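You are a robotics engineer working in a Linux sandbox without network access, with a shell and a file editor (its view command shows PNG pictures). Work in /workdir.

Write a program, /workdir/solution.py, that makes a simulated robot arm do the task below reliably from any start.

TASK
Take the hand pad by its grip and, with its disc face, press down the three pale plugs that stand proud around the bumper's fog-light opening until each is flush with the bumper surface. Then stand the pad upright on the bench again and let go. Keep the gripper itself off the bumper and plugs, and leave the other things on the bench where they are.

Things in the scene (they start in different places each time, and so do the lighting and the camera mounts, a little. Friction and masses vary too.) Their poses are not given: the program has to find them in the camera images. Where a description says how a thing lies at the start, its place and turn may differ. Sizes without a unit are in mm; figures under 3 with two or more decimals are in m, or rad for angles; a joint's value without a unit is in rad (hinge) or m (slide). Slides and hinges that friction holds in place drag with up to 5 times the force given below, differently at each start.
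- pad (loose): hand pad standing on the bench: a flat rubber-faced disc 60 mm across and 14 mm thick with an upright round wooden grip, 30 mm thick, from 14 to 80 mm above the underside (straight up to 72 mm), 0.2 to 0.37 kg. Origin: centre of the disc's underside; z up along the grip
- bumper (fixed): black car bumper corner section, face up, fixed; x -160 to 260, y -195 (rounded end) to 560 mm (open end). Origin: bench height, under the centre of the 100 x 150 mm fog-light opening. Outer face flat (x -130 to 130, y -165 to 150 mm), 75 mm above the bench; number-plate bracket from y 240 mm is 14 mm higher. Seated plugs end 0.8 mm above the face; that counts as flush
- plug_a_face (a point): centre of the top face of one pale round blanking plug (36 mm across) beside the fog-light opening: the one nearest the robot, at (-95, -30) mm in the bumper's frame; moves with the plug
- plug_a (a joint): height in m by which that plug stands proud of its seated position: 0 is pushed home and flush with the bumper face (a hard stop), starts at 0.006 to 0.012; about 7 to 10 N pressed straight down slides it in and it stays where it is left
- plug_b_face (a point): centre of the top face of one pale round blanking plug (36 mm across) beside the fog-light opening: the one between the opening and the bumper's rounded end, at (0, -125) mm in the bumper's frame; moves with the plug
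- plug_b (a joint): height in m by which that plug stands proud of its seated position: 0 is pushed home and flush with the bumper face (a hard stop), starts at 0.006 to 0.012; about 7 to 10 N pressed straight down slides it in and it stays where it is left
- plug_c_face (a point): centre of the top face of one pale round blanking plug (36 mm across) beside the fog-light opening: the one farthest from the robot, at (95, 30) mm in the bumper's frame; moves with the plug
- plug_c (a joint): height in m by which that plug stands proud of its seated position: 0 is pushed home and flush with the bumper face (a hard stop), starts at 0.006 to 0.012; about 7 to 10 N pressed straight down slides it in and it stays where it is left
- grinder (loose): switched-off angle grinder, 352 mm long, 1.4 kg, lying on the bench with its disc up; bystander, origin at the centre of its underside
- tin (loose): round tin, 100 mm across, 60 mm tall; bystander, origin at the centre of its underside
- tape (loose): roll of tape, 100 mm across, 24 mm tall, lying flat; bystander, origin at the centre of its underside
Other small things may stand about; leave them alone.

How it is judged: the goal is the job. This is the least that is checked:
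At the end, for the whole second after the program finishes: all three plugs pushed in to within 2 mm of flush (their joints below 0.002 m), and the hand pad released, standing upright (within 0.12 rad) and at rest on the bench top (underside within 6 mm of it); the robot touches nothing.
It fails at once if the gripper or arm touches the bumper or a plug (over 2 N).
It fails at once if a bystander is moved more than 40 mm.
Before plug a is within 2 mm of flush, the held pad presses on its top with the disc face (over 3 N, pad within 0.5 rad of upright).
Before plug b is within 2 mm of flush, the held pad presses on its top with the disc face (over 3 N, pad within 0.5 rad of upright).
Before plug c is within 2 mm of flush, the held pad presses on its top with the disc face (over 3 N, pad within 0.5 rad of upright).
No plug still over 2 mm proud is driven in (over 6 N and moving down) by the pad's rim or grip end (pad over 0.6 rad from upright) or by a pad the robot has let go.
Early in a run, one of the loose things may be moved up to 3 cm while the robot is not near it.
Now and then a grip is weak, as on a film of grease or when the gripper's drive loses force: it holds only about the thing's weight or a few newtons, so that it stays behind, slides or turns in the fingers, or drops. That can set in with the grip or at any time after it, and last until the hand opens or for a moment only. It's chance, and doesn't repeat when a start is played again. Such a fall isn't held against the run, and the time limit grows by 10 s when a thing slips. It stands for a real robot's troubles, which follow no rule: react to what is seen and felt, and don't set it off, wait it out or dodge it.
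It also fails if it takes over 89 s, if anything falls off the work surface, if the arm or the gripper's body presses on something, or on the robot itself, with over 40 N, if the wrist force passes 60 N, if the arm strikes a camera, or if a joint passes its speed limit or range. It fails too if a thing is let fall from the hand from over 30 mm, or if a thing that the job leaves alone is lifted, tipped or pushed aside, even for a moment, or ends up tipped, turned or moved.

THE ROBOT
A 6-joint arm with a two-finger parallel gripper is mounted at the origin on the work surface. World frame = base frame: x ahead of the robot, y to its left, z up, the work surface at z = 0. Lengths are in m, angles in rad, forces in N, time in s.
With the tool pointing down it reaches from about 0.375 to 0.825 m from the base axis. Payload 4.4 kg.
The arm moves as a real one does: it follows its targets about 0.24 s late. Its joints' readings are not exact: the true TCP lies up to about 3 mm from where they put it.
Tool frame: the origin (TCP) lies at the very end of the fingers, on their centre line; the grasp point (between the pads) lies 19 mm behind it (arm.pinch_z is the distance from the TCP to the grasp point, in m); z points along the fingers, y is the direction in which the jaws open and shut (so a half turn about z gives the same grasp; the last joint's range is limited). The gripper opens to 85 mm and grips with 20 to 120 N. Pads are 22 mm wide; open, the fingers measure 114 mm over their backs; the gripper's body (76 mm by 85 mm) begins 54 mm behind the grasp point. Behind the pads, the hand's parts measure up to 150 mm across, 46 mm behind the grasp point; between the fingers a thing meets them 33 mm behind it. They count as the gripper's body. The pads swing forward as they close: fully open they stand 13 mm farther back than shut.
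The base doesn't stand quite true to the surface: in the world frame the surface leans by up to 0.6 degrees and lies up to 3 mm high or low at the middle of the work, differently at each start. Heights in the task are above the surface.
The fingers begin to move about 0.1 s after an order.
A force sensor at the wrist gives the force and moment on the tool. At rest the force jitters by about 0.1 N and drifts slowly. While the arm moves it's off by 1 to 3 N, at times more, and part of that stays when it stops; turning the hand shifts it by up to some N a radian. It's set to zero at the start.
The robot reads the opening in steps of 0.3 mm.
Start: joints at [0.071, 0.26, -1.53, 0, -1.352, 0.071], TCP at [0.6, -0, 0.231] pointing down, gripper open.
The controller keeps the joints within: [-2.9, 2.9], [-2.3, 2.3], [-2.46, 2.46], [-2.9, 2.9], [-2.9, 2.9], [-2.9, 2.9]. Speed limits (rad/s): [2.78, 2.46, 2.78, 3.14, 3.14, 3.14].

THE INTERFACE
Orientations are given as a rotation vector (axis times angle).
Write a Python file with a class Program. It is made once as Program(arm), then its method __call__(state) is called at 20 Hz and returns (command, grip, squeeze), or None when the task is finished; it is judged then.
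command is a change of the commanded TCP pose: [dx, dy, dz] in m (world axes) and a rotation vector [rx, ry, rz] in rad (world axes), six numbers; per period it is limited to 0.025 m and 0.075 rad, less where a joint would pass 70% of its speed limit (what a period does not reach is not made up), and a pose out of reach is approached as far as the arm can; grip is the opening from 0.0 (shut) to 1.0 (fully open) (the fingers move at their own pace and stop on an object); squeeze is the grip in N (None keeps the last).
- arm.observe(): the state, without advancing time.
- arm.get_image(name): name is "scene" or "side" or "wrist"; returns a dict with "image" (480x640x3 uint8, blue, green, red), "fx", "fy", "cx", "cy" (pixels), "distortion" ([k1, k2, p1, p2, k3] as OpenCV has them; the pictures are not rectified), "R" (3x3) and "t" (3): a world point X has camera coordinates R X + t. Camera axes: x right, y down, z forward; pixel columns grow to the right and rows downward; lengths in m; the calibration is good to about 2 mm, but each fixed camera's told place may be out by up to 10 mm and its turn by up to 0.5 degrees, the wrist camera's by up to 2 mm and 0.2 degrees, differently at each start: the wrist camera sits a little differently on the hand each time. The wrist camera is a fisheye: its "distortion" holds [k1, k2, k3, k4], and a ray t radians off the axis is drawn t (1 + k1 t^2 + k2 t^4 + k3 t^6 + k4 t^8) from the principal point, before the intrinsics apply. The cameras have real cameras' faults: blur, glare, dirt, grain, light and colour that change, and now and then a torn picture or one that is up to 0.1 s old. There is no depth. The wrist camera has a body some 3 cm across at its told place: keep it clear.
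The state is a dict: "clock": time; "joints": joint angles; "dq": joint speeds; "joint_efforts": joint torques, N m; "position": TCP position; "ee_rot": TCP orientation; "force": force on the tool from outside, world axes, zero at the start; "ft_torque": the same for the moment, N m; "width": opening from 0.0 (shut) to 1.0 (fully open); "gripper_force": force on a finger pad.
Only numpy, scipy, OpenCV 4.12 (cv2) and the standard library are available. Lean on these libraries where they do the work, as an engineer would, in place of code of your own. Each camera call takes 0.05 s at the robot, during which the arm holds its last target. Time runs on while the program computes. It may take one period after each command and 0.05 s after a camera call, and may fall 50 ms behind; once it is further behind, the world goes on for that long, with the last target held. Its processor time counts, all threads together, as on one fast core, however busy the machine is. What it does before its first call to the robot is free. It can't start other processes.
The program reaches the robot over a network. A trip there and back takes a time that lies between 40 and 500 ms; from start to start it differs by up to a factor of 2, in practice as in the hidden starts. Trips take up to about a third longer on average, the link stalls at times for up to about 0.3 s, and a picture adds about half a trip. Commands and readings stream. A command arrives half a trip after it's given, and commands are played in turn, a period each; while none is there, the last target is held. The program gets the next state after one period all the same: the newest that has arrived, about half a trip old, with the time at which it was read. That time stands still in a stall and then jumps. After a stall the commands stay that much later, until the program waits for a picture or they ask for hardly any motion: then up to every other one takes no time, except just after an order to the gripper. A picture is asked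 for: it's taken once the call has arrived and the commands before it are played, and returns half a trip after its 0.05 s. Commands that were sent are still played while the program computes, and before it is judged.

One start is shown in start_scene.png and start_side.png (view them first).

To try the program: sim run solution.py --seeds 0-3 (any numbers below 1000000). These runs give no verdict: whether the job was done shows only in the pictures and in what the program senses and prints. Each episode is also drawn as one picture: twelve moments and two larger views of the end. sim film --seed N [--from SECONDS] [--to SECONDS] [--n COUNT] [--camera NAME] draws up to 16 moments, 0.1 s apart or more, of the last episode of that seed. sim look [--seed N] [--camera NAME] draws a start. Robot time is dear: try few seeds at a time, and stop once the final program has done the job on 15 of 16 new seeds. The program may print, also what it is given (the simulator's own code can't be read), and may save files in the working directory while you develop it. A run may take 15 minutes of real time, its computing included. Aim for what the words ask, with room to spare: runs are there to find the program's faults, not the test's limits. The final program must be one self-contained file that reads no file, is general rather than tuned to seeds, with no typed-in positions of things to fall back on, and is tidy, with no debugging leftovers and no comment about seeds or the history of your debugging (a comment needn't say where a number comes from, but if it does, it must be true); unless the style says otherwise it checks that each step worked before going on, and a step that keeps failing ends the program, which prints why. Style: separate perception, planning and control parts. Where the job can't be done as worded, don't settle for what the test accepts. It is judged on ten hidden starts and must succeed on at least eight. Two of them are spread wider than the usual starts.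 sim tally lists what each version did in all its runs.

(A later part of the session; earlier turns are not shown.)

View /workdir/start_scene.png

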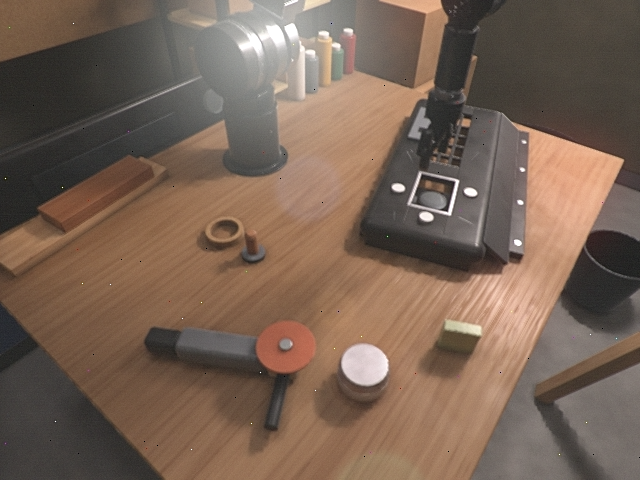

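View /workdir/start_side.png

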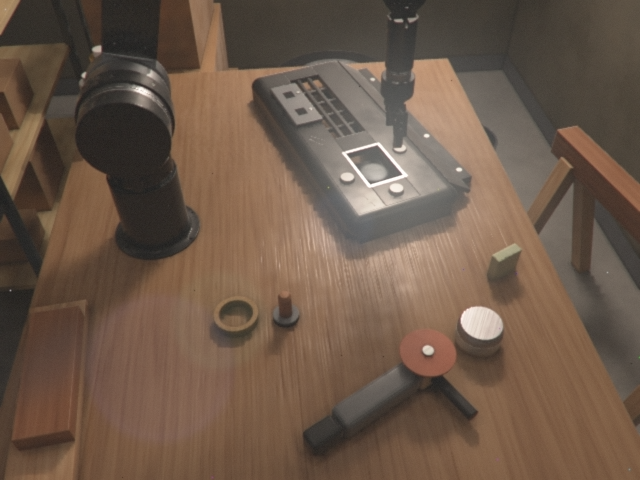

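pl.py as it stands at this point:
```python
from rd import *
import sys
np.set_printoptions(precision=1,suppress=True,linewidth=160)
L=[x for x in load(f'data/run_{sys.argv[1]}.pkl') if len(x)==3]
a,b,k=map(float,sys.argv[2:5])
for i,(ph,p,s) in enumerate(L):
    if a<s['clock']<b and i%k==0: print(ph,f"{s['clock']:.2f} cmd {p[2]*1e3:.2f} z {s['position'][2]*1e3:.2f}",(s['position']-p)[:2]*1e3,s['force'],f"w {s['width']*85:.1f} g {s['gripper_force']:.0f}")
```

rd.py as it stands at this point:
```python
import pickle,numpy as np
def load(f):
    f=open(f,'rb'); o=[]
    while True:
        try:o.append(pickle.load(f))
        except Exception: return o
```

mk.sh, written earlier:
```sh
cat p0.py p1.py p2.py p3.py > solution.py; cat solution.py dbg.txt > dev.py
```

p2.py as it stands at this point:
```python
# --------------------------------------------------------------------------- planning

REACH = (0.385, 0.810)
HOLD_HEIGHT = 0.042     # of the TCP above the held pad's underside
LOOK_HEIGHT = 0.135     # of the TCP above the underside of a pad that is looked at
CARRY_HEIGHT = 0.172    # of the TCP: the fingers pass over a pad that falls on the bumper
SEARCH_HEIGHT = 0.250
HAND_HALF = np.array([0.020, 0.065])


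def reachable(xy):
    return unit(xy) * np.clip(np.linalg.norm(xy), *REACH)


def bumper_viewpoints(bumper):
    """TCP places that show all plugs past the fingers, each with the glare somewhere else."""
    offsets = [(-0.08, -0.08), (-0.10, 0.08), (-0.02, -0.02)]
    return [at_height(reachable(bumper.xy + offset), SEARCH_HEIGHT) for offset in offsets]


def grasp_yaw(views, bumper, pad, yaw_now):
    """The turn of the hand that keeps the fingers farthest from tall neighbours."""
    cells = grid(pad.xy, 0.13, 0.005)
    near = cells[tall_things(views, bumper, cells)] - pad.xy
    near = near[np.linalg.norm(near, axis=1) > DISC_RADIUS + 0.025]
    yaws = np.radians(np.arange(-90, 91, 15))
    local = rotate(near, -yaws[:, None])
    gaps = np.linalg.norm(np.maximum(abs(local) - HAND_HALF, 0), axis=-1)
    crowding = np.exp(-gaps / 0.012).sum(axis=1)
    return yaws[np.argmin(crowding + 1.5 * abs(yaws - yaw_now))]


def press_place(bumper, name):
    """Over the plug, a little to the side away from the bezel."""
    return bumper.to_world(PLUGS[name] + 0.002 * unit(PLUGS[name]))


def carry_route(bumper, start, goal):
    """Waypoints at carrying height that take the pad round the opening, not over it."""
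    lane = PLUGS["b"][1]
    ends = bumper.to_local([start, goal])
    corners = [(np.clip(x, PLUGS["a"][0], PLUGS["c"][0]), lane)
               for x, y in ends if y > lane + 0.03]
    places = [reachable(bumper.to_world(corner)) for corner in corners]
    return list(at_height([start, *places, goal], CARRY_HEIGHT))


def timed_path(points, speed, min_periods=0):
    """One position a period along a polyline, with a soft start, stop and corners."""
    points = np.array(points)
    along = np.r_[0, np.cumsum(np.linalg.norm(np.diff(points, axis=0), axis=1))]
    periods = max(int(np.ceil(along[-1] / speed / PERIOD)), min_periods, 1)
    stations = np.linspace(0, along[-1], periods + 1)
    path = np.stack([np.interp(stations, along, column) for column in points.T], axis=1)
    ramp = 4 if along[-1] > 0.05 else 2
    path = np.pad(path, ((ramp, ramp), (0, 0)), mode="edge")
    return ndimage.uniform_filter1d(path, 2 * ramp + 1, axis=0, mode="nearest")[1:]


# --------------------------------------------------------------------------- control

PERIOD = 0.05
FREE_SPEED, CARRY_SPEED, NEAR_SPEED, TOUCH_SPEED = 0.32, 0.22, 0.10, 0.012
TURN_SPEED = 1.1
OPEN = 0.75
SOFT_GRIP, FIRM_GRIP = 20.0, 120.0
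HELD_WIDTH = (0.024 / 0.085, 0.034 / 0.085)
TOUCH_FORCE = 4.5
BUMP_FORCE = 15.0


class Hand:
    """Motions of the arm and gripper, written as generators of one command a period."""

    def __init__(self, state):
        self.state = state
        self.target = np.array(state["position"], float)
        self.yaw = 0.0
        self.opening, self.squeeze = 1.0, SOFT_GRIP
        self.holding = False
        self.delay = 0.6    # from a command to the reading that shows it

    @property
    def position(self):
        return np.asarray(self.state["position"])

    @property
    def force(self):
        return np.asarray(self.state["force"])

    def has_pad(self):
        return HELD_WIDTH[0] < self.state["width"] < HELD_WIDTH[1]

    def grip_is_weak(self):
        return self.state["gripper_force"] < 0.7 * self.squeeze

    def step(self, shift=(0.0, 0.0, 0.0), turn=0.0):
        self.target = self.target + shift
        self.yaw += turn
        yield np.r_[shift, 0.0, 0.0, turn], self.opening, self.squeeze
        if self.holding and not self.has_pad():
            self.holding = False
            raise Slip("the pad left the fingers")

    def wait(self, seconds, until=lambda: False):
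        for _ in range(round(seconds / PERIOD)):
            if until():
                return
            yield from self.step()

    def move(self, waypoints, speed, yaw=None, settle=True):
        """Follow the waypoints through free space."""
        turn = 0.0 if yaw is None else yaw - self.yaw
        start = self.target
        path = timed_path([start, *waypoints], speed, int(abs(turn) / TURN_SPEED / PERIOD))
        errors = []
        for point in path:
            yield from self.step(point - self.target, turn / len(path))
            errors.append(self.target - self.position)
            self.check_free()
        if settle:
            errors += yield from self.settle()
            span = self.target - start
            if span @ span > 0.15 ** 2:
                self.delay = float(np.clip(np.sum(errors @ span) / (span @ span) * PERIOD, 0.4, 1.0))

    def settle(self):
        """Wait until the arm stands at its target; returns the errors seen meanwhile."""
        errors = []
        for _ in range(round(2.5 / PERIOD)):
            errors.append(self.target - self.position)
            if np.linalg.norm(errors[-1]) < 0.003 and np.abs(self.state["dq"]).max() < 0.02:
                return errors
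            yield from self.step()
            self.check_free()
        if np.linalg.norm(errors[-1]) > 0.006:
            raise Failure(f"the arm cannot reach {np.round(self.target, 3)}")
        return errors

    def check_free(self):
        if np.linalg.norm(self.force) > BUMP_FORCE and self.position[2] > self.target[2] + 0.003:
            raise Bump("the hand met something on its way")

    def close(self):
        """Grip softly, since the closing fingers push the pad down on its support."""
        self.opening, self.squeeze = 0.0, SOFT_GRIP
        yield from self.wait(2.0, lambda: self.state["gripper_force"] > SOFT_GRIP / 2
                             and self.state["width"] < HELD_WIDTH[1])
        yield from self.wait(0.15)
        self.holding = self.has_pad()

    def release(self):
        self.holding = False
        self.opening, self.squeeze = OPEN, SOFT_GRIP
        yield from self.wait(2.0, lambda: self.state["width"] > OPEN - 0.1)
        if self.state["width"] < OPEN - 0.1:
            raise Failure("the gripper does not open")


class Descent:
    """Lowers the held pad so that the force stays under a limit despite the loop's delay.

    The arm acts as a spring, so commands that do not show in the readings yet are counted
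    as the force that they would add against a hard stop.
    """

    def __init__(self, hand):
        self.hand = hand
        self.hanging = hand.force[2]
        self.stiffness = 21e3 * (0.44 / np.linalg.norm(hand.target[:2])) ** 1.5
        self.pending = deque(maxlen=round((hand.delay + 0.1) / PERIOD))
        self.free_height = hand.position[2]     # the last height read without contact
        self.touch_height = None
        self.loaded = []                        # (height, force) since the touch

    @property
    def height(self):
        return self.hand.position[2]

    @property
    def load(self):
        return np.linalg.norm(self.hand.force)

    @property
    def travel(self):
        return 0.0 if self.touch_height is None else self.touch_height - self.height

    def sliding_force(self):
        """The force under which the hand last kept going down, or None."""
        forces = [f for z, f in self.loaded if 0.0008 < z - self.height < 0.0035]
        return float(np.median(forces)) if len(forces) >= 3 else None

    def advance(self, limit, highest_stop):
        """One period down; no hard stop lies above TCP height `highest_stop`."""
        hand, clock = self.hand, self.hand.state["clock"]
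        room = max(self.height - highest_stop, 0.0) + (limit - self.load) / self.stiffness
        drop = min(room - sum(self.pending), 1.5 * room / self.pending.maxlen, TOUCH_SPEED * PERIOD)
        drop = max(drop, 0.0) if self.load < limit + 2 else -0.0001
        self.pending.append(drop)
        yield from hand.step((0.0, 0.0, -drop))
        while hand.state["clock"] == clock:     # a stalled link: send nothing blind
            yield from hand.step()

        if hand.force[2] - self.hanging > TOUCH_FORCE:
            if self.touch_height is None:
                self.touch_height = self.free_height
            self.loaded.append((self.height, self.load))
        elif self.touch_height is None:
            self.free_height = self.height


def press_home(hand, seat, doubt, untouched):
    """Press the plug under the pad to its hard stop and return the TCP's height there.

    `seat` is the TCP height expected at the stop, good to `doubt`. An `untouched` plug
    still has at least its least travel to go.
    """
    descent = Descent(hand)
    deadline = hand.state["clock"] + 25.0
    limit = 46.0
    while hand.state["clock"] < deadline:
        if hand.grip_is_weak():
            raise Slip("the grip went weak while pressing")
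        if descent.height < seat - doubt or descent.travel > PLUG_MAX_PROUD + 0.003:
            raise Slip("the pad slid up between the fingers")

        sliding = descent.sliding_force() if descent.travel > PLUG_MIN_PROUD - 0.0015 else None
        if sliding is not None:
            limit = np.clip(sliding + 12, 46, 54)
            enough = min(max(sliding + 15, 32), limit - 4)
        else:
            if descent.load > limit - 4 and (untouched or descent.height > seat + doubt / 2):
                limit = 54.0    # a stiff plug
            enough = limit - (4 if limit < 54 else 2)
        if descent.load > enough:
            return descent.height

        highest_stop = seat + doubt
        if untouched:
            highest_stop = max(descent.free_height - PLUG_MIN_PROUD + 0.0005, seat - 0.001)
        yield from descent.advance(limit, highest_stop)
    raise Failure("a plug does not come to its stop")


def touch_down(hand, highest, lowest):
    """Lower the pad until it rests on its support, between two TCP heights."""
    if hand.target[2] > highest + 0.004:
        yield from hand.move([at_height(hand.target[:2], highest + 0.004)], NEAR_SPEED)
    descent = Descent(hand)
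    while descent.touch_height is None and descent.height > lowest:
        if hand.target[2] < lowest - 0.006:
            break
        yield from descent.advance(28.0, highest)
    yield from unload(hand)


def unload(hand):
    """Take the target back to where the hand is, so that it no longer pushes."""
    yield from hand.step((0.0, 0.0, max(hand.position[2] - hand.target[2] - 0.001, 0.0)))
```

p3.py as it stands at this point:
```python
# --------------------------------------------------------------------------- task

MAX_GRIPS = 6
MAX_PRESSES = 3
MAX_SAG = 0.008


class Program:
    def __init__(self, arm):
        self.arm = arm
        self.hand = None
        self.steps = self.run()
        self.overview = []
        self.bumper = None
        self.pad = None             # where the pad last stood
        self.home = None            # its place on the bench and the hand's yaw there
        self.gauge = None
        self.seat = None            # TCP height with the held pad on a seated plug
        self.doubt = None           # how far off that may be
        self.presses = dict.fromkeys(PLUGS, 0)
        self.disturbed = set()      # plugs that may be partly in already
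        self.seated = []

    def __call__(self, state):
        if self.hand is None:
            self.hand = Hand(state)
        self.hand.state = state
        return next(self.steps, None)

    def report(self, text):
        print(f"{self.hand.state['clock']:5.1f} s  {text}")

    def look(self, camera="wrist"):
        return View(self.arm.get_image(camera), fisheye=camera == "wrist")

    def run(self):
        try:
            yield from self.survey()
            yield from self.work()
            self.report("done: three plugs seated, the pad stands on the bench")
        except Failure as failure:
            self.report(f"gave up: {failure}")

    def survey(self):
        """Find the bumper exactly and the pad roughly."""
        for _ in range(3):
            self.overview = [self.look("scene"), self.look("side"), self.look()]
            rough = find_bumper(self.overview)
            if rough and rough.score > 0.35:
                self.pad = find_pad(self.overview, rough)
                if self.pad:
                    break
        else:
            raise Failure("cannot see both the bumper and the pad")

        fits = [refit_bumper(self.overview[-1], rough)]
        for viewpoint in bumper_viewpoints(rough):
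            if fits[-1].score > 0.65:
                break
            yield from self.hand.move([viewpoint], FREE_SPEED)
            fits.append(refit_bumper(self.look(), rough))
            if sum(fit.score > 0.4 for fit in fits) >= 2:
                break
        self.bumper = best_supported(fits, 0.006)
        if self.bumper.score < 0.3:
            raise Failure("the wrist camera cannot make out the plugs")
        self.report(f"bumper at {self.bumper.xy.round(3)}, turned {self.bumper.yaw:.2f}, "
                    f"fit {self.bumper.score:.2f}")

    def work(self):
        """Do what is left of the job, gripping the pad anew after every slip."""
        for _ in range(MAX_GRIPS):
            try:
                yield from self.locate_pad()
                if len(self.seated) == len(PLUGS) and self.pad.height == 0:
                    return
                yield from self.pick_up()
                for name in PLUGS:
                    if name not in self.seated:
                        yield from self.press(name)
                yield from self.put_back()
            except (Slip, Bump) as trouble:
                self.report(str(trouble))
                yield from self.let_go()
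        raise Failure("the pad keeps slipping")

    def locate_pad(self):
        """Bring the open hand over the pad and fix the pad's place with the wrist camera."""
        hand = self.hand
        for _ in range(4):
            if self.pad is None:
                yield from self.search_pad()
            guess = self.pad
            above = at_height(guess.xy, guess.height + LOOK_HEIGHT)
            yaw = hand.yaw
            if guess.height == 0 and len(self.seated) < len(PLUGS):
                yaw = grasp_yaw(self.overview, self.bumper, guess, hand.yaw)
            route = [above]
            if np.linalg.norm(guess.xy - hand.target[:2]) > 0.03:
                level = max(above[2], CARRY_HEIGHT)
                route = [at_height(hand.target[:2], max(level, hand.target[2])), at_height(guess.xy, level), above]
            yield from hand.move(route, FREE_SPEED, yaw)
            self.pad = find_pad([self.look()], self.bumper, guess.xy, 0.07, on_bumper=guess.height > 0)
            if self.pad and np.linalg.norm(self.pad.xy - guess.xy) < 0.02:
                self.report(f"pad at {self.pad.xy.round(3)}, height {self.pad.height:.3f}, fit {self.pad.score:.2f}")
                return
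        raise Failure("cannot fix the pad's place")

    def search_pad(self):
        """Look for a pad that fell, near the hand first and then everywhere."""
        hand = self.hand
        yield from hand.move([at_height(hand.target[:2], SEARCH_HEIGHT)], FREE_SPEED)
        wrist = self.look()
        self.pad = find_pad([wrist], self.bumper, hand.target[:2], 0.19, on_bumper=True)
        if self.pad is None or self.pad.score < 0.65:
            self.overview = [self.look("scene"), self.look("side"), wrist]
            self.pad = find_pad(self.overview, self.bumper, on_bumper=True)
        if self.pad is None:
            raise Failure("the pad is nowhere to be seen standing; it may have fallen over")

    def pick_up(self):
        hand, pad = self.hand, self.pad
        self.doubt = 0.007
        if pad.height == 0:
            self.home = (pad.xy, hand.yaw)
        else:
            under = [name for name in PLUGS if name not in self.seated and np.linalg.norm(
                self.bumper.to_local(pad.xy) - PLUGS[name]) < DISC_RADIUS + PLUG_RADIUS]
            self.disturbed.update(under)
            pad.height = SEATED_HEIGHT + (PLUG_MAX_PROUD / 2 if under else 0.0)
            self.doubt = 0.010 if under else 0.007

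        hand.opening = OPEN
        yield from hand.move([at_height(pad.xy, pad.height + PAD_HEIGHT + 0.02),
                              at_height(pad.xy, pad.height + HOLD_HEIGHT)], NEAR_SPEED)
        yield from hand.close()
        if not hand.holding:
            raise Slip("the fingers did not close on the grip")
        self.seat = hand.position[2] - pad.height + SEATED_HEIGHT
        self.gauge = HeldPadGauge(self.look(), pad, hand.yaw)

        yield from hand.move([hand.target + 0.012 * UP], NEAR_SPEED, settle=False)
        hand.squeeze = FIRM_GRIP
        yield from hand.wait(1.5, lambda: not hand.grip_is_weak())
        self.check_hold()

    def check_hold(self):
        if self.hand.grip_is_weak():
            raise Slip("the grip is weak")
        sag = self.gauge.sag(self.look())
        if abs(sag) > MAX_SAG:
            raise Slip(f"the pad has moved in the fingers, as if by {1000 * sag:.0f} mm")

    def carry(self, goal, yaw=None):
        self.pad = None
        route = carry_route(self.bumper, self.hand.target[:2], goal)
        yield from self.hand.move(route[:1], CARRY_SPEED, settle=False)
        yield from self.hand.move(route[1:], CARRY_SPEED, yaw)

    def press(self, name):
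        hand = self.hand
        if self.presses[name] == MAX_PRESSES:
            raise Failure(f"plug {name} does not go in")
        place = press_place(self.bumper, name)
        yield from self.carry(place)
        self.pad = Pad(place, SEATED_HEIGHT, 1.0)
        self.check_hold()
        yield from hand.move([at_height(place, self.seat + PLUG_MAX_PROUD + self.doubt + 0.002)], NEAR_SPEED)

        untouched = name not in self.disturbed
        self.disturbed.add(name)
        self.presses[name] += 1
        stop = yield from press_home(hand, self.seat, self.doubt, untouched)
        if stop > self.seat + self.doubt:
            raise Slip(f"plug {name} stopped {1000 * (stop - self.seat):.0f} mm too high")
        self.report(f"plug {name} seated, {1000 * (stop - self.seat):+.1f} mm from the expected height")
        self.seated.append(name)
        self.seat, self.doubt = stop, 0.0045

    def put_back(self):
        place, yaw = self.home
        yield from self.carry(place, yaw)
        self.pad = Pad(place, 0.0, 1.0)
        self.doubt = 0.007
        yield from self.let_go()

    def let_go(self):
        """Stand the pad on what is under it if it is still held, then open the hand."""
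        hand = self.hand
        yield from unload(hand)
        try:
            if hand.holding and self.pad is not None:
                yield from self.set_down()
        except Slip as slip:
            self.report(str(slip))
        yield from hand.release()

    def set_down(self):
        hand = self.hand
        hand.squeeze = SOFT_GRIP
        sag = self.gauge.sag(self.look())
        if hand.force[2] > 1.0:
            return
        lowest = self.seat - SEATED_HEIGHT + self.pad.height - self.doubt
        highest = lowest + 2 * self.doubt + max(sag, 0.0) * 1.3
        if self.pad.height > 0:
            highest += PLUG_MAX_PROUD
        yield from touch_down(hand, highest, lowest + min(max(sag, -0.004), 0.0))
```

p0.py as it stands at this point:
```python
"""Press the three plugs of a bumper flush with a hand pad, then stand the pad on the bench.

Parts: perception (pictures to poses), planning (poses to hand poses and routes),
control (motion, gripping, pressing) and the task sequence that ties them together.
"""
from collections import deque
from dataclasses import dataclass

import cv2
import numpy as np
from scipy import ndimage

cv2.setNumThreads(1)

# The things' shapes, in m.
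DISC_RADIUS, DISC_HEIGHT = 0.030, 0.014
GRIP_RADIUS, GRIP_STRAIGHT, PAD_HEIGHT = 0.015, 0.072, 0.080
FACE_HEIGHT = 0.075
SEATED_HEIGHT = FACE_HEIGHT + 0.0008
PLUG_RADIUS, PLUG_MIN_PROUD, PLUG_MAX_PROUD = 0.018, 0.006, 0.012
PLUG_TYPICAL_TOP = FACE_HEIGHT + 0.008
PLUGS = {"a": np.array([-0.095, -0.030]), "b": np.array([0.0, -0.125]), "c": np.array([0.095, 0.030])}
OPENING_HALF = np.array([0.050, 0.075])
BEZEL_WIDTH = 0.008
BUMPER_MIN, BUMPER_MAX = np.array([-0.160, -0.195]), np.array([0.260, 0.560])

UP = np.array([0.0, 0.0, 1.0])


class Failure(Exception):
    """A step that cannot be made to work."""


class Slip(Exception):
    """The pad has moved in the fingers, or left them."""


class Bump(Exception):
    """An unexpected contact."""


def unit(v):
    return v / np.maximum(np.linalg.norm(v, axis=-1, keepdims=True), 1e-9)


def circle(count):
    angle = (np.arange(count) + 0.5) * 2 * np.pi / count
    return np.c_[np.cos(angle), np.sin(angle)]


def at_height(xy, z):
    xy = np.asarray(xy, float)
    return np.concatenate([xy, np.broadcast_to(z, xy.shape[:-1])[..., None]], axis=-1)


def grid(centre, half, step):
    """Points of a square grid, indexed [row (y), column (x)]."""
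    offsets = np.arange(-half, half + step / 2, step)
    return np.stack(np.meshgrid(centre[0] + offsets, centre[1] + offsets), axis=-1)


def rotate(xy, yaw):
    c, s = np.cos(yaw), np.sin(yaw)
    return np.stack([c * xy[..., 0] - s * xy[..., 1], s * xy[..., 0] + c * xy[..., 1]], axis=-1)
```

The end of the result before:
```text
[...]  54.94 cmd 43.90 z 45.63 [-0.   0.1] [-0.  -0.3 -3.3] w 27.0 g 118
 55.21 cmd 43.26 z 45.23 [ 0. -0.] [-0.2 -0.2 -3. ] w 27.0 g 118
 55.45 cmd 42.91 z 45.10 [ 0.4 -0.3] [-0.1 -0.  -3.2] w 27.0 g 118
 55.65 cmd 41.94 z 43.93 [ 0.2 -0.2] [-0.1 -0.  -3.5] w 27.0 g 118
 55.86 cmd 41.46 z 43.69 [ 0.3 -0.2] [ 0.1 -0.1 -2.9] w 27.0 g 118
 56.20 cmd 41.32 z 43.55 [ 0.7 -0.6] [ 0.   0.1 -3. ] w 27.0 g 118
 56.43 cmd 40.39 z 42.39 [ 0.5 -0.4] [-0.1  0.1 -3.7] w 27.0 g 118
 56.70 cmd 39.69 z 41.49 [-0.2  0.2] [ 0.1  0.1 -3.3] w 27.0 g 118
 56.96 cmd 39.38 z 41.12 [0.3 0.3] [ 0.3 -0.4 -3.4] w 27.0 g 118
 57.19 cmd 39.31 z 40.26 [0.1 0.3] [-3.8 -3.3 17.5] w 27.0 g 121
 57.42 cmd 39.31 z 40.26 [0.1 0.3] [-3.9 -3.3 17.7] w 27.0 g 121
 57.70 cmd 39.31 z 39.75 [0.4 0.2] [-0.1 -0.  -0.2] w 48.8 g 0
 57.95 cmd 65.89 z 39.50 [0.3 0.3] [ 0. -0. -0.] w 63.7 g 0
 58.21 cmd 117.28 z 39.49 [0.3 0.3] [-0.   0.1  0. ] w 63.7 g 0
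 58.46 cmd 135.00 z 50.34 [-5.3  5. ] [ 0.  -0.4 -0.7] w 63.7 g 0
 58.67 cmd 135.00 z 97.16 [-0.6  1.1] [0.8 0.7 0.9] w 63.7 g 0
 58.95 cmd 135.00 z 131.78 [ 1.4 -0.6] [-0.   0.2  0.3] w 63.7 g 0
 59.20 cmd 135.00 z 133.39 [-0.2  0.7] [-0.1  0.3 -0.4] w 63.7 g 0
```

```bash
cd /workdir; python3 - <<'E'
s=open('p2.py').read()
s=s.replace("        self.delay = 0.6    # from a command to the reading that shows it\n","")
a=s.index("    def move(self"); b=s.index("    def close(self")
s=s[:a]+'''    def move(self, waypoints, speed, yaw=None):
        """Follow the waypoints through free space and wait for the arm to arrive."""
        turn = 0.0 if yaw is None else yaw - self.yaw
        path = timed_path([self.target, *waypoints], speed, int(abs(turn) / TURN_SPEED / PERIOD))
        for point in path:
            yield from self.step(point - self.target, turn / len(path))
            self.check_free()
        for _ in range(round(2.5 / PERIOD)):
            if self.error() < 0.003 and np.abs(self.state["dq"]).max() < 0.02:
                return
            yield from self.step()
            self.check_free()
        if self.error() > 0.006:
            raise Failure(f"the arm cannot reach {np.round(self.target, 3)}")

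    def rise(self, height, speed=CARRY_SPEED):
        """Go straight up, out of any contact."""
        if height > self.target[2]:
            for point in timed_path([self.target, at_height(self.target[:2], height)], speed):
                yield from self.step(point - self.target)
        yield from self.wait(1.0, lambda: np.linalg.norm(self.force) < BUMP_FORCE / 2)

    def unload(self):
        """Take the target back up to where the hand is, so that it no longer pushes."""
        yield from self.step(max(self.position[2] - self.target[2] - 0.001, 0.0) * UP)

    def error(self):
        return np.linalg.norm(self.target - self.position)

    def check_free(self):
        if np.linalg.norm(self.force) > BUMP_FORCE:
            raise Bump("the hand met something on its way")

'''+s[b:]
s=s[:s.index("class Descent")]+'''class Descent:
    """Lowers the held pad so that the force stays under a limit despite the loop's delay.

    The arm acts as a spring between its target and the hand. Keeping the target only so far
    below the last height read bounds the force, however late the readings come.
    """

    JOINT_DRAG = 0.001      # the part of the target's lead that the joints' friction takes
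    CREEP_SPEED, MAX_CREEP = 0.0003, 0.002

    def __init__(self, hand):
        self.hand = hand
        self.hanging = hand.force[2]
        self.stiffness = 27e3 * (0.44 / np.linalg.norm(hand.target[:2])) ** 2.2
        self.creep = 0.0                        # more lead, for an arm that sticks
        self.free_height = self.height          # the last height read before contact
        self.readings = []                      # (time, height, force) since contact

    @property
    def height(self):
        return self.hand.position[2]

    @property
    def load(self):
        return np.linalg.norm(self.hand.force)

    @property
    def touched(self):
        return bool(self.readings)

    @property
    def travel(self):
        return self.free_height - self.height

    def sliding_force(self):
        """The greatest force that the hand has got past on its way down."""
        return max((force for _, z, force in self.readings if z > self.height + 0.001), default=None)

    def time_at_rest(self):
        times = [time for time, z, _ in self.readings if z < self.height + 0.0003]
        return times[-1] - times[0] if times else 0.0

    def advance(self, limit, highest_stop):
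        """One period down; no hard stop lies above the TCP height `highest_stop`."""
        hand = self.hand
        lead = self.JOINT_DRAG + (limit - self.hanging) / self.stiffness + self.creep
        drop = np.clip(hand.target[2] - (min(self.height, highest_stop) - lead), 0.0, TOUCH_SPEED * PERIOD)
        if self.load > limit + 3:
            drop = -0.0001
        elif self.load < limit - 3 and (self.time_at_rest() > 1.2 or not self.touched and drop < 1e-5):
            self.creep = min(self.creep + self.CREEP_SPEED * PERIOD, self.MAX_CREEP)
        before = self.height
        yield from hand.step(-drop * UP)
        self.creep = max(self.creep - max(before - self.height, 0.0) / 3, 0.0)

        if self.touched or hand.force[2] - self.hanging > TOUCH_FORCE:
            self.readings.append((hand.state["clock"], self.height, self.load))
        else:
            self.free_height = self.height


def press_home(hand, seat, doubt, untouched):
    """Press the plug under the pad to its hard stop and return the TCP's height there.

    `seat` is the TCP height expected at the stop, good to `doubt`. The stop shows as a force
    well above the one that the plug slid under; a plug that has not slid gets the full force.
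    """
    descent = Descent(hand)
    deadline = hand.state["clock"] + 25.0
    while hand.state["clock"] < deadline:
        if hand.grip_is_weak():
            raise Slip("the grip went weak while pressing")
        if descent.height < seat - doubt or descent.travel > PLUG_MAX_PROUD + 0.004:
            raise Slip("the pad slid up between the fingers")

        sliding = descent.sliding_force()
        if sliding is not None and descent.travel > (PLUG_MIN_PROUD - 0.0015 if untouched else 0.003):
            limit = np.clip(sliding + 15, PRESS_FORCE, MAX_PRESS_FORCE)
            enough = min(max(sliding + 12, 24.0), limit - 3)
        elif untouched or descent.height > seat + doubt:
            limit, enough = MAX_PRESS_FORCE, MAX_PRESS_FORCE - 3
        else:
            limit, enough = PRESS_FORCE, PRESS_FORCE - 10
        if descent.load > enough and descent.time_at_rest() > 0.2:
            return descent.height

        highest_stop = seat + doubt
        if untouched:
            highest_stop = max(descent.free_height - PLUG_MIN_PROUD + 0.0005, seat - 0.001)
            if descent.height > highest_stop + 0.001:
                limit = PRESS_FORCE if descent.time_at_rest() < 0.5 else limit
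        yield from descent.advance(limit, highest_stop)
    raise Failure("a plug does not come to its stop")


def touch_down(hand, highest, lowest):
    """Lower the pad until it rests on its support, which it meets between two TCP heights."""
    if hand.target[2] > highest + 0.004:
        yield from hand.move([at_height(hand.target[:2], highest + 0.004)], NEAR_SPEED)
    descent = Descent(hand)
    deadline = hand.state["clock"] + 20.0
    while not descent.touched and descent.height > lowest:
        if hand.state["clock"] > deadline:
            raise Failure("the pad does not come down")
        yield from descent.advance(SET_DOWN_FORCE, highest)
    yield from hand.unload()


'''
s=s.replace("TOUCH_FORCE = 4.5\nBUMP_FORCE = 15.0\n","TOUCH_FORCE, BUMP_FORCE = 4.5, 15.0\nSET_DOWN_FORCE, PRESS_FORCE, MAX_PRESS_FORCE = 32.0, 42.0, 53.0\n")
s=s.replace('''            if descent.height > highest_stop + 0.001:
                limit = PRESS_FORCE if descent.time_at_rest() < 0.5 else limit
''','')
s=s.replace('''        elif untouched or descent.height > seat + doubt:
            limit, enough = MAX_PRESS_FORCE, MAX_PRESS_FORCE - 3
''','''        elif untouched or descent.height > seat + doubt:
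            limit = MAX_PRESS_FORCE if descent.time_at_rest() > 0.8 else PRESS_FORCE
            enough = MAX_PRESS_FORCE - 3
''')
s=s.replace("list(at_height([start, *places, goal], CARRY_HEIGHT))","list(at_height([*places, goal], CARRY_HEIGHT))")
open('p2.py','w').write(s)

s=open('p3.py').read()
s=s.replace('''        self.gauge = None
''','''        self.support = None         # TCP heights between which the held pad meets what is under it
        self.home_support = None
        self.gauge = None
''')
s=s.replace("self.pad = None             # where the pad last stood","self.pad = None             # where the pad stands, or would if it were set down")
s=s.replace('''            except (Slip, Bump) as trouble:
                self.report(str(trouble))
                yield from self.let_go()
''','''            except (Slip, Bump) as trouble:
                self.report(str(trouble))
                yield from self.recover(trouble)
''')
a=s.index("        self.seat = hand.position[2] - pad.height"); b=s.index("    def check_hold")
s=s[:a]+'''        height = hand.position[2]
        self.seat = height - pad.height + SEATED_HEIGHT
        self.support = (height + 0.002, height - 0.006)
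        self.home_support = self.support if pad.height == 0 else (
            height - pad.height + self.doubt, height - pad.height - self.doubt - 0.004)
        self.gauge = HeldPadGauge(self.look(), pad, hand.yaw)

        yield from hand.rise(height + 0.012, NEAR_SPEED)
        hand.squeeze = FIRM_GRIP
        yield from hand.wait(1.5, lambda: not hand.grip_is_weak())
        self.check_hold()

'''+s[b:]
a=s.index("    def carry"); b=s.index("    def press(")
s=s[:a]+'''    def carry(self, goal, yaw=None):
        hand = self.hand
        yield from hand.rise(CARRY_HEIGHT)
        if hand.grip_is_weak():
            raise Slip("the grip went weak while lifting")
        self.pad = None
        yield from hand.move(carry_route(self.bumper, hand.target[:2], goal), CARRY_SPEED, yaw)

'''+s[b:]
s=s.replace('''        self.pad = Pad(place, SEATED_HEIGHT, 1.0)
        self.check_hold()
        yield from hand.move([at_height(place, self.seat + PLUG_MAX_PROUD + self.doubt + 0.002)], NEAR_SPEED)
''','''        self.pad = Pad(place, SEATED_HEIGHT, 1.0)
        self.support = (self.seat + PLUG_MAX_PROUD + self.doubt, self.seat - self.doubt)
        self.check_hold()
        yield from hand.move([at_height(place, self.support[0] + 0.001)], NEAR_SPEED)
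''')
s=s[:s.index("    def put_back")]+'''    def put_back(self):
        place, yaw = self.home
        yield from self.carry(place, yaw)
        self.pad, self.support = Pad(place, 0.0, 1.0), self.home_support
        yield from self.set_down()
        yield from self.hand.release()

    def set_down(self):
        """Lower the held pad onto what is under it, allowing for how it has slid."""
        hand = self.hand
        sag = self.gauge.sag(self.look())
        highest, lowest = self.support
        if hand.force[2] < 1.0:
            yield from touch_down(hand, highest + 1.3 * max(sag, 0.0), lowest + min(sag, 0.0))

    def recover(self, trouble):
        """End up with an open hand, and with the pad standing if it is still held."""
        hand = self.hand
        try:
            yield from hand.unload()
            if isinstance(trouble, Bump):
                yield from hand.rise(hand.target[2] + 0.02)
            if hand.holding and self.pad is None:
                raise Failure("the way with the pad is blocked")
            if hand.holding:
                yield from self.set_down()
        except (Slip, Bump) as more:
            self.report(str(more))
            yield from hand.unload()
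        yield from hand.release()
'''
open('p3.py','w').write(s)
s=open('p0.py').read().replace("from collections import deque\n",""); open('p0.py','w').write(s)
s=open('dbg.txt').read().replace(" delay {s.hand.delay:.2f}"," creep {s.d.creep*1e3:.1f} w {s.d.hanging:.1f} r {np.linalg.norm(s.hand.target[:2]):.2f}").replace("{s.d.sliding_force()}","{s.d.sliding_force() or 0:.1f}").replace("print(f'         sag {r*1e3:.1f} ref {g.reference} line {g.line(v)}')","print(f'(sag {r*1e3:.1f}' + ('?' if g.reference is None or g.line(v) is None else '')+')',end='')")
open('dbg.txt','w').write(s)
E
sh mk.sh; sim run dev.py --seeds 0,3,4,5 | grep -v drawn
```

```text
seed 0: ran (51.31 s, 0.47 s of it while the program computed)
  peaks (forces smoothed over 0.04 s; joint_speed as a share of its limit): {'wrist_N': 54.83, 'joint_speed': 0.39}
  printed:
    15067903
      0.0 s  bumper at [0.572 0.026], turned -0.23, fit 0.87
      4.0 s  pad at [ 0.567 -0.271], height 0.000, fit 0.69 yaw 1.05
      7.8 s  the pad left the fingers
     11.9 s  pad at [ 0.55  -0.303], height 0.000, fit 0.65 yaw 1.05
    (sag 0.7)(sag 0.7) 25.4 s  plug a seated, +2.3 mm from the expected height [travel 7.1 slide 10.3 load 25 creep 0.0 w -3.0 r 0.47]
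    (sag 2.0) 32.6 s  plug b seated, -0.8 mm from the expected height [travel 7.0 slide 8.9 load 32 creep 0.0 w -3.0 r 0.55]
    (sag 1.3) 39.8 s  plug c seated, +0.5 mm from the expected height [travel 10.6 slide 9.2 load 35 creep 0.0 w -2.8 r 0.67]
    (sag 1.3) 49.4 s  pad at [ 0.551 -0.303], height 0.000, fit 0.65 yaw 1.05
     49.4 s  done: three plugs seated, the pad stands on the bench
seed 3: ran (40.47 s, 0.47 s of it while the program computed)
  peaks (forces smoothed over 0.04 s; joint_speed as a share of its limit): {'wrist_N': 50.08, 'joint_speed': 0.23}
  printed:
    15067891
      0.0 s  bumper at [0.514 0.105], turned 0.52, fit 0.91
      3.7 s  pad at [ 0.339 -0.296], height 0.000, fit 0.85 yaw 0.00
    (sag 0.7)(sag 0.7) 15.4 s  plug a seated, +2.3 mm from the expected height [travel 6.3 slide 10.2 load 33 creep 0.0 w -3.1 r 0.45]
    (sag 0.7) 21.9 s  plug b seated, +1.1 mm from the expected height [travel 12.2 slide 9.5 load 28 creep 0.0 w -2.4 r 0.58]
    (sag 0.7) 28.4 s  plug c seated, +0.5 mm from the expected height [travel 9.2 slide 9.9 load 38 creep 0.0 w -3.5 r 0.61]
    (sag 0.7) 38.8 s  pad at [ 0.338 -0.295], height 0.000, fit 0.85 yaw 0.00
     38.8 s  done: three plugs seated, the pad stands on the bench
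seed 4: ran (46.98 s, 0.5 s of it while the program computed)
  peaks (forces smoothed over 0.04 s; joint_speed as a share of its limit): {'wrist_N': 50.72, 'joint_speed': 0.23}
  printed:
    15068069
      2.9 s  bumper at [0.547 0.204], turned -0.06, fit 0.99
      7.9 s  pad at [ 0.479 -0.416], height 0.000, fit 0.88 yaw 0.00
    (sag 0.7)(sag 0.0) 21.4 s  plug a seated, -0.4 mm from the expected height [travel 10.5 slide 10.6 load 29 creep 0.0 w -2.2 r 0.48]
    (sag 0.0) 28.2 s  plug b seated, -0.4 mm from the expected height [travel 12.2 slide 10.7 load 28 creep 0.0 w -2.1 r 0.54]
    (sag 0.0) 35.2 s  plug c seated, -1.2 mm from the expected height [travel 10.4 slide 10.2 load 36 creep 0.0 w -2.7 r 0.68]
    (sag 0.0) 45.3 s  pad at [ 0.479 -0.415], height 0.000, fit 0.88 yaw 0.00
     45.3 s  done: three plugs seated, the pad stands on the bench
seed 5: ran (39.89 s, 0.47 s of it while the program computed)
  peaks (forces smoothed over 0.04 s; joint_speed as a share of its limit): {'wrist_N': 48.16, 'joint_speed': 0.19}
  printed:
    15067890
      0.0 s  bumper at [0.514 0.115], turned -0.33, fit 0.81
      3.4 s  pad at [ 0.521 -0.253], height 0.000, fit 0.84 yaw 0.00
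    (sag 0.0)(sag 0.7) 15.9 s  plug a seated, +3.7 mm from the expected height [travel 10.5 slide 11.0 load 29 creep 0.0 w -1.9 r 0.43]
    (sag 0.7) 22.5 s  plug b seated, -1.1 mm from the expected height [travel 8.3 slide 10.8 load 29 creep 0.0 w -1.9 r 0.47]
    (sag 1.3) 29.2 s  plug c seated, +0.7 mm from the expected height [travel 12.4 slide 10.9 load 36 creep 0.0 w -2.1 r 0.63]
    (sag 0.7) 38.2 s  pad at [ 0.521 -0.252], height 0.000, fit 0.82 yaw 0.00
     38.2 s  done: three plugs seated, the pad stands on the bench
4 run
```

```bash
cd /workdir; python3 pl.py 15067903 3.9 9 2; cat > pk.py <<'E'
from rd import *
import sys
for t in sys.argv[1:]:
    L=[x for x in load(f'data/run_{t}.pkl') if len(x)==3]
    F=np.array([np.linalg.norm(x[2]['force']) for x in L]); m=F>14
    i=0
    while i<len(F):
        if m[i]:
            j=i
            while j<len(F) and m[j]: j+=1
            k=i+F[i:j].argmax(); z=L[k][2]['position']; c=min(x[1][2] for x in L[max(i-15,0):j]); f=L[k][2]['force']
            print(t,f"t {L[k][2]['clock']:.1f} r {np.hypot(*z[:2]):.3f} z {z[2]:.3f} F {F[k]:.1f} fz {f[2]:.1f} lead {(z[2]-c)*1e3:.2f}  K1 {(f[2]+3)/((z[2]-c)*1e3-1):.1f}")
            i=j
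        i+=1
E
python3 pk.py 15067903 15067891 15068069 15067890 14739459 14739454; sim film --seed 0 --from 4.5 --to 8.5 --n 16 --camera wrist
```

```text
 3.98 cmd 135.00 z 137.63 [1.  0.7] [-0.9 -0.1 -0.1] w 85.1 g 0
 4.56 cmd 133.38 z 135.72 [0.4 0.1] [-0.5  0.1 -0.3] w 85.1 g 0
 4.65 cmd 129.59 z 135.72 [0.1 0.4] [-0.6  0.1 -0.3] w 85.1 g 0
 4.76 cmd 123.63 z 135.72 [-0.4  1. ] [-0.6  0.  -0.3] w 85.1 g 0
 4.83 cmd 115.51 z 135.74 [-1.1  1.7] [-0.7  0.1 -0.3] w 85.1 g 0
 4.96 cmd 105.75 z 135.73 [-1.6  2.3] [-0.7  0.1 -0.4] w 80.4 g 0
 5.05 cmd 95.97 z 135.66 [-1.6  2.5] [-0.7 -0.1 -0.1] w 68.3 g 0
 5.16 cmd 86.18 z 134.20 [-0.9  2.3] [-1.4 -0.4 -0.3] w 63.7 g 0
 5.26 cmd 76.37 z 130.22 [-0.2  1.8] [-0.5 -0.6  0.5] w 63.7 g 0
 5.32 cmd 66.55 z 126.27 [-0.3  1.6] [-0.4 -0.1 -0.7] w 63.7 g 0
 5.45 cmd 57.27 z 114.41 [-0.7  1.3] [-1.  -0.1  0.2] w 63.7 g 0
 5.56 cmd 50.18 z 103.72 [-0.7  0.9] [-0.7  0.   0.5] w 63.7 g 0
 5.65 cmd 45.27 z 94.84 [-0.4  0.5] [-1.1 -0.2  0.3] w 63.7 g 0
 5.74 cmd 42.55 z 86.18 [-0.1  0.3] [-0.5 -0.3  0.5] w 63.7 g 0
 5.83 cmd 42.00 z 77.65 [0.1 0.1] [-0.3 -0.4 -0.3] w 63.7 g 0
 5.95 cmd 42.00 z 66.91 [0.2 0.1] [ 0.1 -0.1  0.1] w 63.7 g 0
 6.06 cmd 42.00 z 57.69 [0.  0.2] [-0.4  0.1 -0.4] w 63.7 g 0
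 6.16 cmd 42.00 z 50.84 [-0.2  0.2] [-1.   0.1 -0.2] w 63.7 g 0
 6.26 cmd 42.00 z 46.26 [-0.3  0.2] [-1.1 -0.4 -0.4] w 63.7 g 0
 6.35 cmd 42.00 z 44.18 [-0.1  0.2] [-0.7  0.1 -0.1] w 63.7 g 0
 6.46 cmd 42.00 z 43.61 [0.3 0. ] [-0.6 -0.1 -0. ] w 63.7 g 0
 6.56 cmd 42.00 z 43.57 [ 0.6 -0.1] [-0.9 -0.2 -0. ] w 63.7 g 0
 6.65 cmd 42.00 z 43.53 [ 0.7 -0.1] [-0.7 -0.  -0. ] w 63.7 g 0
 6.76 cmd 42.00 z 43.47 [ 0.7 -0.1] [-0.8  0.1  0.1] w 63.7 g 0
 6.86 cmd 42.00 z 43.44 [ 0.7 -0.1] [-0.8  0.1 -0. ] w 63.3 g 0
 6.95 cmd 42.00 z 43.08 [ 0.6 -0.1] [-0.9  0.   0.2] w 50.6 g 0
 7.03 cmd 42.00 z 42.72 [ 0.6 -0.1] [ 1.  -0.9  1.3] w 39.4 g 1
 7.14 cmd 42.00 z 42.47 [ 0.4 -0. ] [-3.2  2.1 14.5] w 28.9 g 19
 7.25 cmd 42.83 z 42.48 [ 0.4 -0. ] [-3.3  2.1 14.6] w 28.9 g 19
 7.81 cmd 42.83 z 42.38 [ 0.4 -0. ] [-0.7 -0.2 -0.2] w 0.0 g 0
 7.91 cmd 42.83 z 42.39 [ 0.4 -0. ] [-0.8 -0.2 -0.2] w 0.0 g 0
 8.01 cmd 42.83 z 42.40 [ 0.4 -0. ] [-0.8 -0.2 -0.1] w 0.0 g 0
 8.10 cmd 42.83 z 42.39 [ 0.4 -0. ] [-0.7 -0.  -0.1] w 0.0 g 0
 8.21 cmd 42.83 z 42.40 [ 0.4 -0. ] [-0.7 -0.1 -0.1] w 1.2 g 0
 8.31 cmd 42.83 z 42.40 [ 0.4 -0. ] [-0.8 -0.2 -0.1] w 15.8 g 0
 8.38 cmd 42.83 z 42.39 [0.4 0. ] [-0.8 -0.1 -0.1] w 27.0 g 0
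 8.45 cmd 42.83 z 42.39 [ 0.4 -0. ] [-0.7 -0.1  0. ] w 37.0 g 0
 8.61 cmd 44.54 z 42.38 [0.4 0. ] [-0.8 -0.2 -0.1] w 60.2 g 0
 8.70 cmd 53.07 z 42.40 [ 0.4 -0. ] [-0.7 -0.1 -0.1] w 63.7 g 0
 8.80 cmd 68.43 z 42.39 [ 0.4 -0. ] [-0.7 -0.2 -0.1] w 63.7 g 0
 8.90 cmd 88.92 z 42.40 [ 0.4 -0. ] [-0.8 -0.2 -0.2] w 63.7 g 0
15067903 t 7.2 r 0.629 z 0.042 F 15.2 fz 14.6 lead 0.47  K1 -33.3
15067903 t 16.1 r 0.629 z 0.043 F 26.2 fz 25.9 lead 0.96  K1 -656.4
15067903 t 26.0 r 0.472 z 0.121 F 43.2 fz 41.8 lead 2.74  K1 25.7
15067903 t 33.1 r 0.552 z 0.120 F 50.7 fz 48.9 lead 3.58  K1 20.1
15067903 t 40.2 r 0.676 z 0.121 F 55.0 fz 52.7 lead 5.04  K1 13.8
15067903 t 47.8 r 0.629 z 0.043 F 37.3 fz 35.9 lead 3.48  K1 15.7
15067891 t 7.2 r 0.450 z 0.043 F 29.4 fz 29.1 lead 0.79  K1 -153.3
15067891 t 15.6 r 0.447 z 0.121 F 34.7 fz 33.7 lead 2.71  K1 21.5
15067891 t 22.3 r 0.578 z 0.122 F 47.7 fz 46.6 lead 3.80  K1 17.8
15067891 t 28.8 r 0.612 z 0.122 F 49.8 fz 48.2 lead 4.33  K1 15.4
15067891 t 37.0 r 0.451 z 0.043 F 47.3 fz 46.8 lead 2.03  K1 48.3
15068069 t 10.6 r 0.635 z 0.043 F 26.5 fz 25.8 lead 0.86  K1 -200.9
15068069 t 21.8 r 0.484 z 0.118 F 44.5 fz 43.3 lead 2.87  K1 24.8
15068069 t 28.6 r 0.546 z 0.118 F 51.0 fz 49.7 lead 3.41  K1 21.9
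15068069 t 35.4 r 0.686 z 0.117 F 50.7 fz 48.6 lead 5.23  K1 12.2
15068069 t 43.7 r 0.635 z 0.043 F 38.1 fz 36.7 lead 3.41  K1 16.5
15067890 t 6.8 r 0.580 z 0.043 F 25.3 fz 25.1 lead 0.87  K1 -219.8
15067890 t 16.2 r 0.430 z 0.122 F 41.1 fz 40.0 lead 2.41  K1 30.5
15067890 t 22.7 r 0.474 z 0.121 F 31.5 fz 30.4 lead 2.90  K1 17.6
15067890 t 29.6 r 0.627 z 0.122 F 48.3 fz 46.7 lead 4.37  K1 14.8
15067890 t 36.4 r 0.580 z 0.043 F 36.4 fz 35.8 lead 3.09  K1 18.5
14739459 t 23.2 r 0.426 z 0.118 F 38.2 fz 37.2 lead 2.20  K1 33.6
14739459 t 31.2 r 0.473 z 0.118 F 37.0 fz 35.4 lead 2.50  K1 25.5
14739459 t 39.3 r 0.624 z 0.116 F 43.1 fz 41.7 lead 4.10  K1 14.4
14739459 t 47.0 r 0.624 z 0.119 F 27.2 fz 26.5 lead 1.41  K1 72.1
14739459 t 57.6 r 0.464 z 0.046 F 16.1 fz 15.7 lead 1.51  K1 36.5
14739454 t 8.7 r 0.578 z 0.043 F 18.3 fz 17.6 lead 0.80  K1 -101.6
14739454 t 19.9 r 0.462 z 0.122 F 47.0 fz 45.8 lead 2.98  K1 24.6
14739454 t 28.6 r 0.535 z 0.121 F 46.5 fz 44.9 lead 3.82  K1 17.0
14739454 t 37.3 r 0.666 z 0.122 F 46.5 fz 45.1 lead 4.57  K1 13.5
14739454 t 45.1 r 0.664 z 0.119 F 19.0 fz 17.9 lead 1.45  K1 46.1
14739454 t 57.1 r 0.578 z 0.040 F 18.8 fz 18.1 lead 1.28  K1 75.5
picture: /workdir/pics/part_2_0.png
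```

View /workdir/pics/part_2_0.png

```bash
cd /workdir; python3 pl.py 15067891 5.7 8.6 2;  python3 pl.py 15067891 34.5 37.6 2
```

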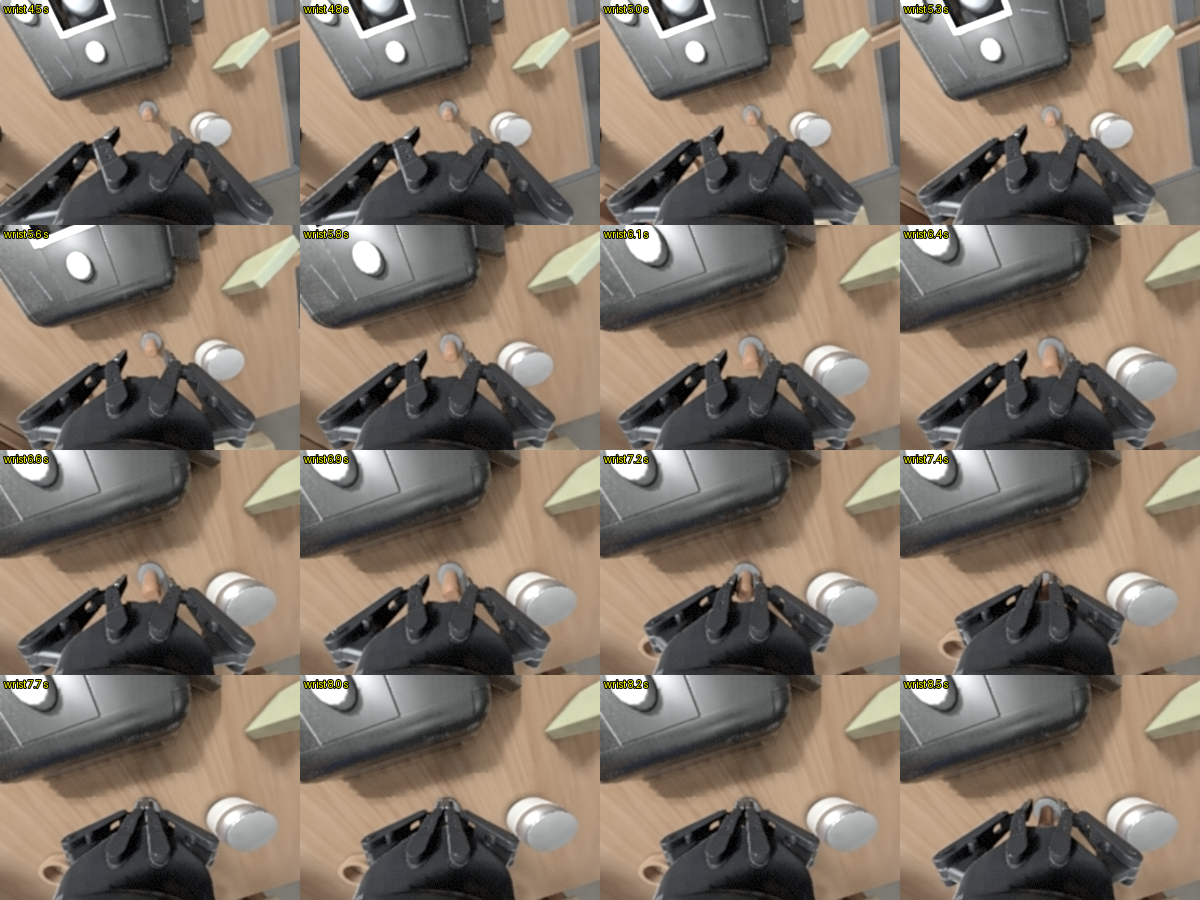

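```text
 5.80 cmd 42.00 z 43.58 [0.2 0.1] [ 0.2 -0.3 -0.4] w 63.7 g 0
 5.89 cmd 42.00 z 43.54 [ 0.6 -0.2] [-0.  -0.  -0.4] w 63.7 g 0
 5.99 cmd 42.00 z 43.48 [ 0.7 -0.3] [-0.  -0.1 -0.5] w 63.7 g 0
 6.08 cmd 42.00 z 43.44 [ 0.8 -0.3] [-0.  -0.  -0.6] w 63.7 g 0
 6.20 cmd 42.00 z 43.38 [ 0.8 -0.3] [ 0.1 -0.  -0.5] w 55.6 g 0
 6.28 cmd 42.00 z 43.22 [ 0.7 -0.2] [ 0.2 -0.  -0.3] w 43.2 g 0
 6.40 cmd 42.00 z 42.83 [ 0.5 -0.1] [-0.8  4.3 25.8] w 29.2 g 20
 6.50 cmd 42.00 z 42.80 [ 0.5 -0.1] [-0.7  4.1 29. ] w 29.2 g 21
 6.89 cmd 44.56 z 42.79 [ 0.5 -0.1] [-0.6  4.  29. ] w 29.2 g 21
 7.01 cmd 49.69 z 42.79 [ 0.5 -0.1] [-0.7  4.  29. ] w 29.2 g 21
 7.10 cmd 53.96 z 42.81 [ 0.5 -0.1] [-0.8  4.1 29.1] w 29.2 g 21
 7.21 cmd 54.81 z 42.80 [ 0.5 -0.1] [-0.7  4.  29. ] w 29.2 g 21
 7.30 cmd 54.81 z 42.81 [ 0.5 -0.1] [-0.7  4.  27.7] w 29.2 g 21
 7.40 cmd 54.81 z 43.53 [-0.4  0.6] [ 0.  -0.  -3.2] w 29.2 g 20
 7.51 cmd 54.81 z 46.27 [-2.2  1.8] [ 0.2 -0.1 -3.4] w 29.2 g 20
 7.60 cmd 54.81 z 49.56 [-2.1  1.8] [ 0.1 -0.4 -2.7] w 27.9 g 65
 8.02 cmd 58.36 z 55.14 [-0.   0.3] [-0.2 -0.3 -2.6] w 26.7 g 118
 8.12 cmd 66.65 z 55.55 [ 0.4 -0.1] [-0.1 -0.4 -2.8] w 26.7 g 118
 8.22 cmd 79.67 z 55.57 [ 0.4 -0. ] [-0.2 -0.3 -3.1] w 26.7 g 118
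 8.32 cmd 97.42 z 55.58 [0.  0.2] [-0.  -0.6 -2.8] w 26.7 g 118
 8.43 cmd 118.73 z 56.51 [-1.3  1.2] [-0.2 -0.7 -3.6] w 26.7 g 118
 8.53 cmd 138.86 z 61.75 [-1.7  1.5] [ 0.2 -0.2 -3.9] w 26.7 g 118
 34.58 cmd 57.83 z 102.97 [0.7 0.1] [ 0.1 -0.3 -3.2] w 26.7 g 118
 34.70 cmd 52.93 z 90.82 [0.7 0.1] [ 0.3 -0.2 -2.6] w 26.7 g 118
 34.80 cmd 50.22 z 80.86 [0.6 0.2] [-0.   0.1 -3. ] w 26.7 g 118
 34.90 cmd 49.67 z 71.30 [0.3 0.4] [ 0.9  0.1 -2.5] w 26.7 g 118
 35.00 cmd 49.67 z 63.09 [-0.1  0.6] [ 0.   0.1 -3.2] w 26.7 g 118
 35.08 cmd 49.67 z 57.82 [-0.2  0.7] [-0.3 -0.1 -3. ] w 26.7 g 118
 35.18 cmd 49.67 z 53.69 [-0.2  0.7] [-0.  -0.2 -3.3] w 26.7 g 118
 35.30 cmd 49.67 z 51.65 [0.2 0.4] [-0.3 -0.1 -2.7] w 26.7 g 118
 35.40 cmd 49.07 z 51.35 [0.6 0.1] [-0.1 -0.  -2.6] w 26.7 g 118
 35.49 cmd 47.87 z 51.28 [ 0.9 -0.1] [-0.2 -0.3 -2.4] w 26.7 g 118
 35.59 cmd 46.67 z 51.23 [ 1.  -0.1] [-0.  -0.2 -2.6] w 26.7 g 118
 35.70 cmd 45.47 z 51.03 [ 0.9 -0.1] [ 0.1 -0.3 -2.3] w 26.7 g 118
 35.80 cmd 44.27 z 50.27 [ 0.8 -0. ] [ 0.2 -0.3 -2.6] w 26.7 g 118
 35.89 cmd 43.33 z 49.21 [ 0.5 -0.1] [ 0.  -0.2 -2.8] w 26.7 g 118
 35.99 cmd 43.33 z 47.90 [ 0.2 -0.1] [ 0.  -0.1 -2.7] w 26.7 g 118
 36.08 cmd 43.33 z 46.84 [ 0.1 -0. ] [-0. -0. -3.] w 26.7 g 118
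 36.18 cmd 43.29 z 45.63 [ 0.1 -0. ] [-0.2  0.2 -2.9] w 26.7 g 118
 36.30 cmd 42.24 z 44.58 [ 0.1 -0. ] [-0.1 -0.  -2.8] w 26.7 g 118
 36.39 cmd 41.78 z 44.13 [ 0.1 -0. ] [-0.3  0.  -3. ] w 26.7 g 118
 36.50 cmd 41.66 z 44.01 [ 0.2 -0.1] [-0.3  0.  -2.7] w 26.7 g 118
 36.59 cmd 41.64 z 44.00 [ 0.4 -0.2] [-0.2 -0.  -2.8] w 26.7 g 118
 36.69 cmd 41.40 z 43.74 [ 0.5 -0.3] [-0.2  0.1 -2.7] w 26.7 g 118
 36.80 cmd 42.32 z 43.32 [ 0.5 -0.4] [-3.4 -2.5 38.4] w 26.7 g 123
 36.88 cmd 42.32 z 43.29 [ 0.5 -0.4] [-2.9 -2.6 42.8] w 26.7 g 123
 36.97 cmd 42.32 z 43.30 [ 0.5 -0.4] [-2.8 -2.5 42.7] w 26.7 g 123
 37.10 cmd 42.32 z 43.28 [ 0.6 -0.4] [-6.9  0.6 46.4] w 26.7 g 124
 37.20 cmd 42.32 z 42.98 [ 0.6 -0.4] [-0.3  0.4 -0.9] w 34.8 g 0
 37.30 cmd 42.32 z 42.79 [ 0.5 -0.3] [-0.  0.  0.] w 49.7 g 0
 37.40 cmd 44.04 z 42.74 [ 0.5 -0.3] [-0.  -0.1  0. ] w 63.0 g 0
 37.49 cmd 52.62 z 42.75 [ 0.5 -0.3] [-0.  -0.  -0.1] w 63.7 g 0
```

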